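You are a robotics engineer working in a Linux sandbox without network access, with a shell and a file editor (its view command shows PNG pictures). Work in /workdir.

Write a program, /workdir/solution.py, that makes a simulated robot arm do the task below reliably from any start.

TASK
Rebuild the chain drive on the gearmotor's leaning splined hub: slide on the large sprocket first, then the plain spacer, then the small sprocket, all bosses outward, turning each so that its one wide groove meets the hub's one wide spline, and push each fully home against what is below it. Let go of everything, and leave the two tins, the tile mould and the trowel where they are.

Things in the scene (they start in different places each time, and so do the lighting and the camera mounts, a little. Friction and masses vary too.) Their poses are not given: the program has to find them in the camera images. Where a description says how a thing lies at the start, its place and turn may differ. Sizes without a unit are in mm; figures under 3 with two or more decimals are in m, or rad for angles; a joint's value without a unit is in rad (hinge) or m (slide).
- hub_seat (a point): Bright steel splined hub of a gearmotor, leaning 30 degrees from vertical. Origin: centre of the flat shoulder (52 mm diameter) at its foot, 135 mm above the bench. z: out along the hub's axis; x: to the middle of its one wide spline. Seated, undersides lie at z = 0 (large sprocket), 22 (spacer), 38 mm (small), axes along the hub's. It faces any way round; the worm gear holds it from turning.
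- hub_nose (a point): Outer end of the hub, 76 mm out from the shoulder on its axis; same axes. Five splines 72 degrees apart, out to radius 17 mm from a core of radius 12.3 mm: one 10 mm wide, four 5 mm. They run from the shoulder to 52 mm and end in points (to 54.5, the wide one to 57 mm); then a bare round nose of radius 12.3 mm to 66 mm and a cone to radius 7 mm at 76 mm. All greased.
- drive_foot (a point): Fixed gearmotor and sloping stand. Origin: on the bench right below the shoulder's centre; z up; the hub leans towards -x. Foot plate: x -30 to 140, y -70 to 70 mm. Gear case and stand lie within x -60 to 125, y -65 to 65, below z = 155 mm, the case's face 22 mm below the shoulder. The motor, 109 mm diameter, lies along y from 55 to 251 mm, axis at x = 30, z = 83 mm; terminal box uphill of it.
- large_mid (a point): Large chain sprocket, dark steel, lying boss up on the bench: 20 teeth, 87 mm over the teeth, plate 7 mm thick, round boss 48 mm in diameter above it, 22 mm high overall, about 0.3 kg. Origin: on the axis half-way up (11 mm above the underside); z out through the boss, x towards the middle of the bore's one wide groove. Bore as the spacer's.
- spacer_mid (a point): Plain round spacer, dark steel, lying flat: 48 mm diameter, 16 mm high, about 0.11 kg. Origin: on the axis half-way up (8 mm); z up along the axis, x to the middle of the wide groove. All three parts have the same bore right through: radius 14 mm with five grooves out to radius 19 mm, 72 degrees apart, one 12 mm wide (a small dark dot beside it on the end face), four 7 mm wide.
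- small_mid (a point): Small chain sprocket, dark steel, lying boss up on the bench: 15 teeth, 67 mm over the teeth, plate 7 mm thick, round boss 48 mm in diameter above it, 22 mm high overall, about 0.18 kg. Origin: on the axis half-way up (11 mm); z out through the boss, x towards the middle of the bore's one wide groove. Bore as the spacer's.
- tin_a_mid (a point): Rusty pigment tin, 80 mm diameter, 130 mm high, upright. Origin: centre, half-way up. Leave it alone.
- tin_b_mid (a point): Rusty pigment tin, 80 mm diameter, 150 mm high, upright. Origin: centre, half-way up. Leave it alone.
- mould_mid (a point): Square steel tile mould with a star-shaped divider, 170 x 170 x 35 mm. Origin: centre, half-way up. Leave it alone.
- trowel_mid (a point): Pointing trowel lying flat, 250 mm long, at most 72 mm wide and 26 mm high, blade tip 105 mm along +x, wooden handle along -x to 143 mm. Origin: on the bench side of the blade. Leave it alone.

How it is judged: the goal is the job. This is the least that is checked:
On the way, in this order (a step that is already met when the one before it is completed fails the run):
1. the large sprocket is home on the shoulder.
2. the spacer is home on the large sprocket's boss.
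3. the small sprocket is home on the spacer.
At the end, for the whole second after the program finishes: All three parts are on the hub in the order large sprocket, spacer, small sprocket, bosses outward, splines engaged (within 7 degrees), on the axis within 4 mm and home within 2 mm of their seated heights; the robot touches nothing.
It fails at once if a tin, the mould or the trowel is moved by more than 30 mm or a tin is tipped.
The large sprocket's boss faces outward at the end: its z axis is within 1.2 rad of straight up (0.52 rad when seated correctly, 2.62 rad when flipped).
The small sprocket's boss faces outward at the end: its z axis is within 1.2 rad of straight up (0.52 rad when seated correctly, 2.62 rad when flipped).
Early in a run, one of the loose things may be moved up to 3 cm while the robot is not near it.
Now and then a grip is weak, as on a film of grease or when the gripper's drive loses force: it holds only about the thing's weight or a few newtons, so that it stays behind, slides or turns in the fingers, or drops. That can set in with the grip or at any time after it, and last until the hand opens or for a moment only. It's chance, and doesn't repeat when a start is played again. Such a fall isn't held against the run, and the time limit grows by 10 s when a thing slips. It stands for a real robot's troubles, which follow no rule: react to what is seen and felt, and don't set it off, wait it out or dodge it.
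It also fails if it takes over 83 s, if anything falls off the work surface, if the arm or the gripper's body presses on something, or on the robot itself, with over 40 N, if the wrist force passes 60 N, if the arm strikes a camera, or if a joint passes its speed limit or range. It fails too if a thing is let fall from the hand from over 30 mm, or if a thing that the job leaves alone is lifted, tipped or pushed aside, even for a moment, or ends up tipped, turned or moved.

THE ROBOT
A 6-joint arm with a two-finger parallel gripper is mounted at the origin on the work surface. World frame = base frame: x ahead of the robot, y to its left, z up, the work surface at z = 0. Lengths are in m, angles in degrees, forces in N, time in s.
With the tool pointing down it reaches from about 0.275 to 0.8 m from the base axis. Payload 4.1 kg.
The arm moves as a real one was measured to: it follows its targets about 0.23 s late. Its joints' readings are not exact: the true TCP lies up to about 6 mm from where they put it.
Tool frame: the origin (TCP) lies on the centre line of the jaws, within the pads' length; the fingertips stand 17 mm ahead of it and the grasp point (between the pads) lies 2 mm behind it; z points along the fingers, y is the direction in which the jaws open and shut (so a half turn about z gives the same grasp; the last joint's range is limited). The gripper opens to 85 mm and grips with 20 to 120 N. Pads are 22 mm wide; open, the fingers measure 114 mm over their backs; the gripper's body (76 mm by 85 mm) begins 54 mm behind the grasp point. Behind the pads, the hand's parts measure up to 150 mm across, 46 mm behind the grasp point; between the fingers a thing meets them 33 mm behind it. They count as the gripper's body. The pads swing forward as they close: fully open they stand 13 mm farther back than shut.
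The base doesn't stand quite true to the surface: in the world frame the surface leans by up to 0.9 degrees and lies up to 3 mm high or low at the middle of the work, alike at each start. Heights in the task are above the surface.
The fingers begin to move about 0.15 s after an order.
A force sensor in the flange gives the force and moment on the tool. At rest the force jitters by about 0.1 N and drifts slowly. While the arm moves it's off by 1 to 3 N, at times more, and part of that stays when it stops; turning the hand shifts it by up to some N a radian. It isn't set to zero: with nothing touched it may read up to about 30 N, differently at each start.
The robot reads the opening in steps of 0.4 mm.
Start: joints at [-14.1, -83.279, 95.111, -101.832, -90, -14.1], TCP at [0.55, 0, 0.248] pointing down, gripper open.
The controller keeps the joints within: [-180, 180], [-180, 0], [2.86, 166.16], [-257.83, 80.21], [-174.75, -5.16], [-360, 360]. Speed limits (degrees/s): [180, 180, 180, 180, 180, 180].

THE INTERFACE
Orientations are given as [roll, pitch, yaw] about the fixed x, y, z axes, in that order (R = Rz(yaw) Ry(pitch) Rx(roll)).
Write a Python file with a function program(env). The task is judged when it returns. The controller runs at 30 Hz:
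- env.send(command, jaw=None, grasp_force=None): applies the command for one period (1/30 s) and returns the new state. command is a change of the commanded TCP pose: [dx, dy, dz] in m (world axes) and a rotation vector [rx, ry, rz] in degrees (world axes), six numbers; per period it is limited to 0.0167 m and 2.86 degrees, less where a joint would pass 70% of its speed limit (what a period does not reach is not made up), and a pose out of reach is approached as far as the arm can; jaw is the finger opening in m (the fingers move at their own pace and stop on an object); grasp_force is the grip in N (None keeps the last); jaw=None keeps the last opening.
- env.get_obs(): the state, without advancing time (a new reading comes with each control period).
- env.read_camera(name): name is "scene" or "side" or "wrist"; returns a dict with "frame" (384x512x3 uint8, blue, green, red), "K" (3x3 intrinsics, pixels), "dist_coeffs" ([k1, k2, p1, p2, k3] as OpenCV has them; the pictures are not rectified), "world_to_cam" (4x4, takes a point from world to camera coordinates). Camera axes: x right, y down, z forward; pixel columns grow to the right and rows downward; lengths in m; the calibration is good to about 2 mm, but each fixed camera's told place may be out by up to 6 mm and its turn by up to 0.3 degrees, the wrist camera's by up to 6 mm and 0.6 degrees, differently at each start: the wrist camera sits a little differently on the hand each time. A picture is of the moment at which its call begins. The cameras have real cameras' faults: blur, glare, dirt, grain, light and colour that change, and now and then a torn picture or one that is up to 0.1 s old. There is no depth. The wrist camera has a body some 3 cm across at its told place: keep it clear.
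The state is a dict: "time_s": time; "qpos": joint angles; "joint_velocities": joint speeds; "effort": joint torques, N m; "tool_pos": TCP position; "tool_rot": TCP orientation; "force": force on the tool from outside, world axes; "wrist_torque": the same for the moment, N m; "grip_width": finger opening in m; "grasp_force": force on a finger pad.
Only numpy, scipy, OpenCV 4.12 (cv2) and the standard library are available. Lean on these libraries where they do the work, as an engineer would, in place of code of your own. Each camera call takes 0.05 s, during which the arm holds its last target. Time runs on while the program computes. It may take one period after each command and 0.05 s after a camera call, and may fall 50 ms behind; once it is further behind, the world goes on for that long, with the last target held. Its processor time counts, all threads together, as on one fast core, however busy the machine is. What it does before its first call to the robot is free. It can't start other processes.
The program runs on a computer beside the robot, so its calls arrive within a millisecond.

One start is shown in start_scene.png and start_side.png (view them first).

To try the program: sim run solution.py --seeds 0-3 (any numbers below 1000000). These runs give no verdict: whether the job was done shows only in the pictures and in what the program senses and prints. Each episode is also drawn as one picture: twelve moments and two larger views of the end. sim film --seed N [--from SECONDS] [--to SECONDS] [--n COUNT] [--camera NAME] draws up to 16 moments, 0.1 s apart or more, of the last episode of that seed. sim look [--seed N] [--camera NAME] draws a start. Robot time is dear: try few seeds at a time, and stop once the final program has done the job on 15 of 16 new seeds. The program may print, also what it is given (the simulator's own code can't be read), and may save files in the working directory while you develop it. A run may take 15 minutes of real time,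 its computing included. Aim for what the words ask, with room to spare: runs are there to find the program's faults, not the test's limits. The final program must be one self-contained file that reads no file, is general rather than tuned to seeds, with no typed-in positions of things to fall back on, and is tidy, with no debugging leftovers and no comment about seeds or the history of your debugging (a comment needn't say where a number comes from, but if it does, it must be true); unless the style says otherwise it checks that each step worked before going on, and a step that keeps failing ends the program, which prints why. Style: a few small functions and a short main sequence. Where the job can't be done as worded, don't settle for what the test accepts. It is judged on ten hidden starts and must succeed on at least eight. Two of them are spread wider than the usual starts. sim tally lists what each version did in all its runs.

View /workdir/start_scene.png

View /workdir/start_side.png

```bash
cd /workdir; ls -la; sim --help; sim run --help; sim look --help; sim film --help; nproc; python3 -c "import numpy, scipy, cv2; print(numpy.__version__, scipy.__version__, cv2.__version__)"; pip list 2>/dev/null
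```

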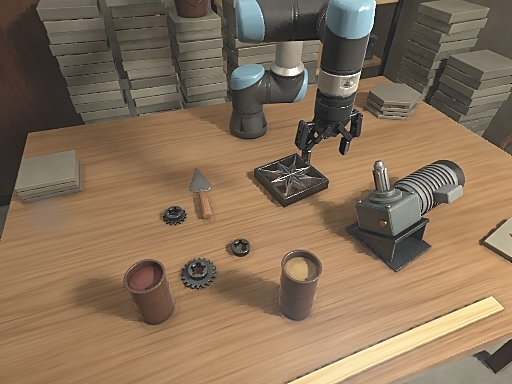

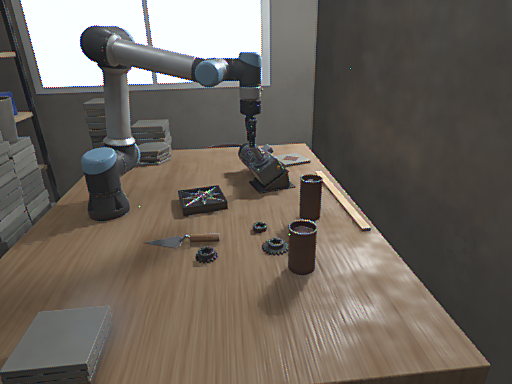

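```text
total 516
drwxr-xr-x  3 agent agent   4096 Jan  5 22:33 .
drwxr-xr-x 23 root  root    4096 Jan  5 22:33 ..
drwxr-xr-x  2 agent agent   4096 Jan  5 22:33 pics
-rw-r--r--  1 agent agent 273480 Jan  1  1970 start_scene.png
-rw-r--r--  1 agent agent 239257 Jan  1  1970 start_side.png
usage: sim [-h] {run,look,film,tally} ...

positional arguments:
  {run,look,film,tally}

options:
  -h, --help            show this help message and exit
usage: sim run [-h] [--seeds SEEDS] [--film] program

positional arguments:
  program

options:
  -h, --help     show this help message and exit
  --seeds SEEDS
  --film
usage: sim look [-h] [--seed SEED] [--camera CAMERA]

options:
  -h, --help       show this help message and exit
  --seed SEED
  --camera CAMERA
usage: sim film [-h] [--seed SEED] [--from START] [--to STOP] [--n N]
                [--camera CAMERA]

options:
  -h, --help       show this help message and exit
  --seed SEED
  --from START
  --to STOP
  --n N
  --camera CAMERA
4
2.3.5 1.16.1 4.12.0
```

```bash
cd /workdir; for s in 0 1 2 3 4 5; do sim look --seed $s; done; sim look --seed 0 --camera wrist; ls pics; sim tally
```

```text
picture: /workdir/pics/look_1.png
picture: /workdir/pics/look_2.png
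picture: /workdir/pics/look_3.png
picture: /workdir/pics/look_4.png
picture: /workdir/pics/look_5.png
picture: /workdir/pics/look_6.png
picture: /workdir/pics/look_7.png
look_1.png
look_2.png
look_3.png
look_4.png
look_5.png
look_6.png
look_7.png
no runs yet
```

```bash
cd /workdir; python3 -c "
import cv2,numpy as np
im=[cv2.imread(f'pics/look_{i}.png') for i in range(1,8)]
print([i.shape for i in im])
cv2.imwrite('m.png',np.vstack([np.hstack(im[:3]),np.hstack(im[3:6])]))"
```

View /workdir/m.png

View /workdir/pics/look_7.png

```text
[(384, 512, 3), (384, 512, 3), (384, 512, 3), (384, 512, 3), (384, 512, 3), (384, 512, 3), (384, 512, 3)]
```

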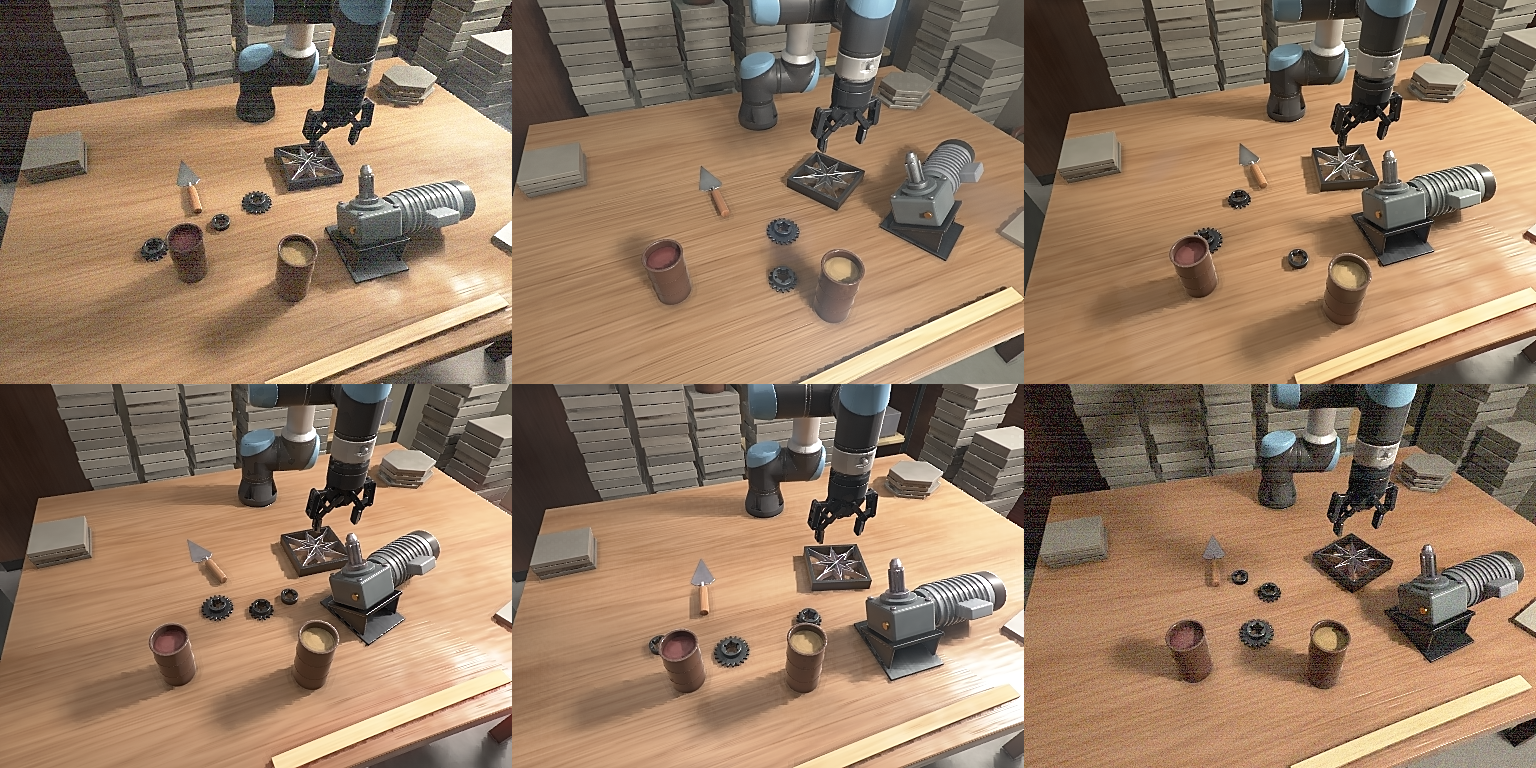

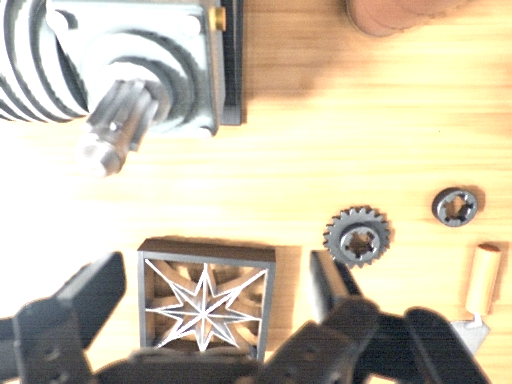

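```bash
cd /workdir; mkdir -p d; cat > p0.py <<'E'
import numpy as np, pickle
from scipy.spatial.transform import Rotation as Rot
def program(env):
    np.set_printoptions(precision=4,suppress=True)
    o=env.get_obs(); print(o)
    T=np.eye(4);T[:3,:3]=Rot.from_euler('xyz',o['tool_rot'],degrees=True).as_matrix();T[:3,3]=o['tool_pos']
    print(T)
    for n in ['scene','side','wrist']:
        c=env.read_camera(n); print(n,c.keys(),c['K'],c['dist_coeffs']);print(np.linalg.inv(c['world_to_cam']))
    print(np.linalg.inv(T)@np.linalg.inv(c['world_to_cam']))
    for i in range(30):
        o=env.send([0,0,0.01 if i<8 else 0,0,0,0], jaw=0.048)
        print(round(o['time_s'],3),np.array(o['tool_pos']),np.array(o['force']),o['grip_width'])
E
sim run p0.py --seeds 0
```

```text
seed 0: ran (2.45 s)
  peaks (forces smoothed over 0.04 s; joint_speed as a share of its limit): {'wrist_N': 1.52, 'joint_speed': 0.19}
  printed:
    {'time_s': 0.0, 'qpos': array([ -14.1016,  -83.2801,   95.1128, -101.8316,  -90.0002,  -14.103 ]), 'joint_velocities': array([ 0.0261, -0.0291, -0.1059,  0.0092, -0.0885,  0.0027]), 'effort': array([  0.458 , -28.6383, -22.5462,  -2.4916,   0.0161,   0.0055]), 'tool_pos': array([0.55  , 0.    , 0.2483]), 'tool_rot': array([-179.9999,    0.0012,    0.0014]), 'force': array([ 3.248 ,  5.9309, -9.9144]), 'wrist_torque': array([ 0.1085, -0.0879, -0.0161]), 'grasp_force': 0.0, 'grip_width': 0.08532000000000001}
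    [[ 1.      0.     -0.      0.55  ]
     [ 0.     -1.      0.      0.    ]
     [-0.     -0.     -1.      0.2483]
     [ 0.      0.      0.      1.    ]]
    scene dict_keys(['frame', 'K', 'dist_coeffs', 'world_to_cam']) [[327.84   0.   253.34]
     [  0.   327.84 196.54]
     [  0.     0.     1.  ]] [0.05 0.   0.   0.   0.  ]
    [[ 0.3095  0.6941 -0.65    1.0468]
     [ 0.9509 -0.2281  0.2093 -0.346 ]
     [-0.003  -0.6828 -0.7306  0.7077]
     [ 0.      0.      0.      1.    ]]
    side dict_keys(['frame', 'K', 'dist_coeffs', 'world_to_cam']) [[343.296   0.    255.412]
     [  0.    343.296 190.248]
     [  0.      0.      1.   ]] [0. 0. 0. 0. 0.]
    [[ 0.9967 -0.0127  0.0805  0.4564]
     [-0.0789 -0.3974  0.9142 -1.2364]
     [ 0.0204 -0.9176 -0.3971  0.5904]
     [ 0.      0.      0.      1.    ]]
    wrist dict_keys(['frame', 'K', 'dist_coeffs', 'world_to_cam']) [[311.912   0.    257.7  ]
     [  0.    311.576 191.044]
     [  0.      0.      1.   ]] [-0.055   0.063  -0.001   0.0001 -0.0207]
    [[ 0.0008 -0.9605 -0.2781  0.62  ]
     [-1.     -0.0004 -0.0013 -0.0209]
     [ 0.0012  0.2781 -0.9605  0.374 ]
     [ 0.      0.      0.      1.    ]]
    [[ 0.0007 -0.9605 -0.2781  0.07  ]
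     [ 1.      0.0004  0.0013  0.0209]
     [-0.0012 -0.2781  0.9605 -0.1257]
     [ 0.      0.      0.      1.    ]]
    0.183 [0.55   0.     0.2483] [ 3.3218  6.048  -9.8954] 0.08532000000000001
    0.217 [0.5499 0.     0.2484] [  3.1159   6.0696 -10.5737] 0.08532000000000001
    0.25 [0.5499 0.     0.249 ] [  3.2711   5.9052 -11.5591] 0.08532000000000001
    0.283 [0.5498 0.     0.2509] [  3.3287   4.8605 -11.9348] 0.08532000000000001
    0.317 [0.5498 0.     0.2542] [  2.8757   6.1431 -11.1384] 0.084135
    0.35 [ 0.55   -0.      0.2589] [  3.0945   7.5459 -10.6962] 0.07979
    0.383 [ 0.5501 -0.      0.2646] [  2.1483   6.2421 -10.4501] 0.075445
    0.417 [ 0.5503 -0.0001  0.2713] [  2.1864   5.9283 -11.3146] 0.0711
    0.45 [ 0.5506 -0.0001  0.2788] [  3.4005   6.091  -10.2189] 0.06636
    0.483 [ 0.5508 -0.0002  0.2867] [  3.6501   5.8794 -10.0548] 0.06162
    0.517 [ 0.551  -0.0002  0.2946] [ 3.3168  6.2611 -9.9884] 0.056485
    0.55 [ 0.5511 -0.0003  0.3015] [  3.0964   6.4085 -10.0881] 0.051745
    0.583 [ 0.551  -0.0003  0.3074] [ 1.6733  6.2696 -9.8722] 0.048585
    0.617 [ 0.5509 -0.0002  0.312 ] [ 2.6562  6.1847 -9.4748] 0.048190000000000004
    0.65 [ 0.5508 -0.0002  0.3158] [ 2.9535  6.8378 -9.0257] 0.048190000000000004
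    0.683 [ 0.5507 -0.0001  0.3187] [ 2.066   6.4171 -9.6381] 0.048190000000000004
    0.717 [ 0.5505 -0.0001  0.321 ] [  2.7245   5.9562 -10.0445] 0.048190000000000004
    0.75 [ 0.5504 -0.0001  0.3227] [ 2.6816  5.8827 -9.5602] 0.048190000000000004
    0.783 [ 0.5503 -0.0001  0.324 ] [ 2.427   6.4838 -9.8612] 0.048190000000000004
    0.817 [ 0.5502 -0.0001  0.3251] [ 2.6611  6.0434 -9.7432] 0.048190000000000004
    0.85 [ 0.5502 -0.      0.3259] [ 3.3339  5.7474 -9.7604] 0.048190000000000004
    0.883 [ 0.5501 -0.      0.3265] [  2.9363   5.8109 -10.0328] 0.048190000000000004
    0.917 [ 0.5501 -0.      0.3269] [  3.2654   5.9678 -10.366 ] 0.048190000000000004
    0.95 [ 0.5501 -0.      0.3273] [  3.1674   5.5487 -10.2155] 0.048190000000000004
    0.983 [0.5501 0.     0.3275] [  3.3039   5.9466 -10.3732] 0.048190000000000004
    1.017 [ 0.55   -0.      0.3277] [  3.4483   5.9344 -10.4284] 0.048190000000000004
    1.05 [ 0.55   -0.      0.3278] [  3.3402   5.9555 -10.3201] 0.048190000000000004
    1.083 [0.55  0.    0.328] [  3.3897   6.0362 -10.2797] 0.048190000000000004
    1.117 [0.55   0.     0.3281] [  3.2786   6.1969 -10.3976] 0.048190000000000004
    1.15 [0.55   0.     0.3281] [  3.5133   6.0058 -10.4547] 0.048190000000000004
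seed 0 drawn, picture: /workdir/pics/film_1_0.png
1 run
```

```bash
cd /workdir; cat > lib0.py <<'E'
import numpy as np, pickle, cv2
from scipy.spatial.transform import Rotation as Rot
np.set_printoptions(precision=4,suppress=True,linewidth=160)
def pose(o): return np.array(o['tool_pos']),Rot.from_euler('xyz',o['tool_rot'],degrees=True).as_matrix()
def Rz(a): return Rot.from_euler('z',a,degrees=True).as_matrix()
def Ry(a): return Rot.from_euler('y',a,degrees=True).as_matrix()
DOWN=np.diag([1.,-1,-1])
def move(env,p,R,jaw=None,settle=14):
    p0,R0=pose(env.get_obs()); d=np.array(p)-p0; r=Rot.from_matrix(R@R0.T).as_rotvec(degrees=True)
    n=int(max(np.linalg.norm(d)/0.012,np.linalg.norm(r)/2.6)*1.57)+6
    s=np.diff((1-np.cos(np.linspace(0,np.pi,n+1)))/2)
    for k in s: env.send(np.r_[d*k,r*k],jaw=jaw)
    for i in range(settle): env.send(np.zeros(6))
def shot(env,n='wrist'):
    o=env.get_obs(); c=dict(env.read_camera(n)); c['obs']=o; c['name']=n; return c
def onplane(c,px,z):
    u=cv2.undistortPoints(np.array([[px]],float),c['K'],c['dist_coeffs'])[0,0]
    T=np.linalg.inv(c['world_to_cam']); d=T[:3,:3]@np.r_[u,1]
    return T[:3,3]+d*(z-T[2,3])/d[2]
E
cat lib0.py > p1.py; cat >> p1.py <<'E'
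def program(env):
    S=[shot(env,n) for n in ['scene','side','wrist']]
    nose=onplane(S[2],(97,160),.2008); sh=onplane(S[2],(135,92),.135)
    print(nose,sh,onplane(S[0],(365,168),.2008),onplane(S[0],(367,202),.135))
    L=onplane(S[2],(359,243),.022);P=onplane(S[2],(457,208),.016)
    yaw=np.degrees(np.arctan2(*(sh-nose)[1::-1])); print(yaw,L,P)
    H=Rz(yaw)@Ry(-30); ax=H[:,2]
    for spin,off,h in [(0,(-.07,-.02),.03),(0,(-.04,-.02),.03),(0,(-.07,-.02),-.02),(0,(0,0),.03),(0,(0,0),0),(90,(0,0),0),(180,(0,0),0)]:
        R=H@Rz(spin)@DOWN
        if off==(0,0) and h==.03: move(env,nose+ax*.03+R@np.r_[-.07,-.02,0],R)
        move(env,nose+ax*h+R@np.r_[off,0],R); S.append(shot(env))
    move(env,nose+ax*.06,H@Rz(90)@DOWN)
    move(env,[.52,-.18,.3],DOWN); S+= [shot(env,n) for n in ['scene','side','wrist']]
    move(env,L+[-.05,.02,.06],DOWN); S.append(shot(env))
    move(env,L+[0,0,.05],DOWN); S.append(shot(env))
    move(env,L+[0,0,.004],DOWN); S.append(shot(env))
    for i in range(25): o=env.send(np.zeros(6),jaw=0.03,grasp_force=60)
    print(o); S.append(shot(env))
    move(env,L+[0,0,.1],DOWN); S.append(shot(env))
    for c in S:
        if c['name']=='wrist':
            p,R=pose(c['obs']);T=np.linalg.inv(c['world_to_cam']);print(R.T@(T[:3,3]-p),Rot.from_matrix(R.T@T[:3,:3]).as_rotvec(degrees=True),c['obs']['force'],c['obs']['wrist_torque'])
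    pickle.dump(S,open('d/p1.pkl','wb'))
E
sim run p1.py --seeds 0; cat > mont.py <<'E'
import cv2,numpy as np
def mont(ims,n,f='m.png',s=1):
    ims=[cv2.cvtColor(i,cv2.COLOR_GRAY2BGR) if i.ndim==2 else i for i in ims]
    ims=[cv2.resize(i,None,fx=s,fy=s,interpolation=cv2.INTER_CUBIC if s>1 else cv2.INTER_AREA) for i in ims]
    while len(ims)%n: ims.append(ims[0]*0)
    cv2.imwrite(f,np.vstack([np.hstack(ims[i:i+n]) for i in range(0,len(ims),n)]))
E
python3 -c "
import pickle;from mont import *
S=pickle.load(open('d/p1.pkl','rb'));W=[c['frame'] for c in S if c['name']=='wrist']
mont(W[1:7],3);mont(W[8:],3,'m2.png')"
```

View /workdir/m.png

View /workdir/m2.png

```text
seed 0: ran (23.1 s)
  peaks (forces smoothed over 0.04 s; joint_speed as a share of its limit): {'wrist_N': 13.8, 'joint_speed': 0.51}
  printed:
    [0.5881 0.0701 0.2008] [0.6268 0.0692 0.135 ] [0.5906 0.0692 0.2008] [0.6368 0.065  0.135 ]
    -1.2441085849507973 [ 0.4508 -0.1474  0.022 ] [ 0.4945 -0.267   0.016 ]
    {'time_s': 20.6333, 'qpos': array([ -34.504 ,  -76.8873,  125.5279, -138.7303,  -89.9926,  -34.5122]), 'joint_velocities': array([-0.0175, -0.0421,  0.0016, -0.054 ,  0.0372,  0.0245]), 'effort': array([ -0.0984, -22.117 , -13.2954,  -2.0933,  -0.1134,   0.0441]), 'tool_pos': array([ 0.4516, -0.1478,  0.0264]), 'tool_rot': array([179.9553,  -0.078 ,   0.0083]), 'force': array([0.8898, 7.8059, 1.3736]), 'wrist_torque': array([0.6652, 0.454 , 0.0149]), 'grasp_force': 59.424984027282335, 'grip_width': 0.04503}
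    [ 0.07    0.0209 -0.1257] [-12.732  -12.6178  89.3166] [ 3.2401  5.8173 -9.8568] [ 0.1058 -0.0825 -0.011 ]
    [ 0.07    0.0209 -0.1257] [-12.7311 -12.6189  89.3183] [ 3.58    6.1239 -9.1044] [0.1245 0.8887 0.0829]
    [ 0.07    0.0209 -0.1257] [-12.7302 -12.6188  89.3152] [ 3.1133  6.389  -9.4098] [0.1276 0.8989 0.0738]
    [ 0.07    0.0209 -0.1257] [-12.7296 -12.6176  89.316 ] [ 3.8729  5.6964 -9.0682] [0.1073 0.893  0.0725]
    [ 0.07    0.0209 -0.1257] [-12.7289 -12.6169  89.3143] [ 3.433   5.821  -9.2948] [0.1167 0.8834 0.082 ]
    [ 0.07    0.0209 -0.1257] [-12.732  -12.6173  89.3162] [ 3.8429  5.957  -8.7005] [0.1057 0.8858 0.081 ]
    [ 0.0701  0.0209 -0.1257] [-12.7304 -12.6164  89.3158] [ -8.3827  -2.9473 -14.7169] [-0.1044  1.229  -0.0131]
    [ 0.07    0.0209 -0.1257] [-12.7297 -12.6179  89.3164] [ -0.5045 -15.7771 -10.6102] [-0.3674  0.9862 -0.2306]
    [ 0.07    0.0209 -0.1257] [-12.7293 -12.6138  89.3175] [ 3.277   6.7529 -9.9564] [ 0.1335 -0.0809 -0.0094]
    [ 0.07    0.0209 -0.1257] [-12.7322 -12.6174  89.3159] [ 3.255   6.4509 -9.8711] [ 0.109  -0.0774 -0.0138]
    [ 0.07    0.0209 -0.1257] [-12.7309 -12.618   89.318 ] [  2.9736   6.1853 -10.0839] [ 0.0946 -0.0828 -0.0121]
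    [ 0.07    0.0209 -0.1257] [-12.7289 -12.6183  89.3155] [ 2.9527  6.1093 -9.5246] [ 0.1233 -0.0806 -0.0065]
    [ 0.07    0.0209 -0.1257] [-12.7314 -12.6187  89.3179] [0.8898 7.8059 1.3736] [0.6652 0.454  0.0149]
    [ 0.07    0.0209 -0.1257] [-12.731  -12.6166  89.3179] [  3.2722   6.8295 -13.48  ] [ 0.1083 -0.0687 -0.0166]
seed 0 drawn, picture: /workdir/pics/film_2_0.png
1 run
```

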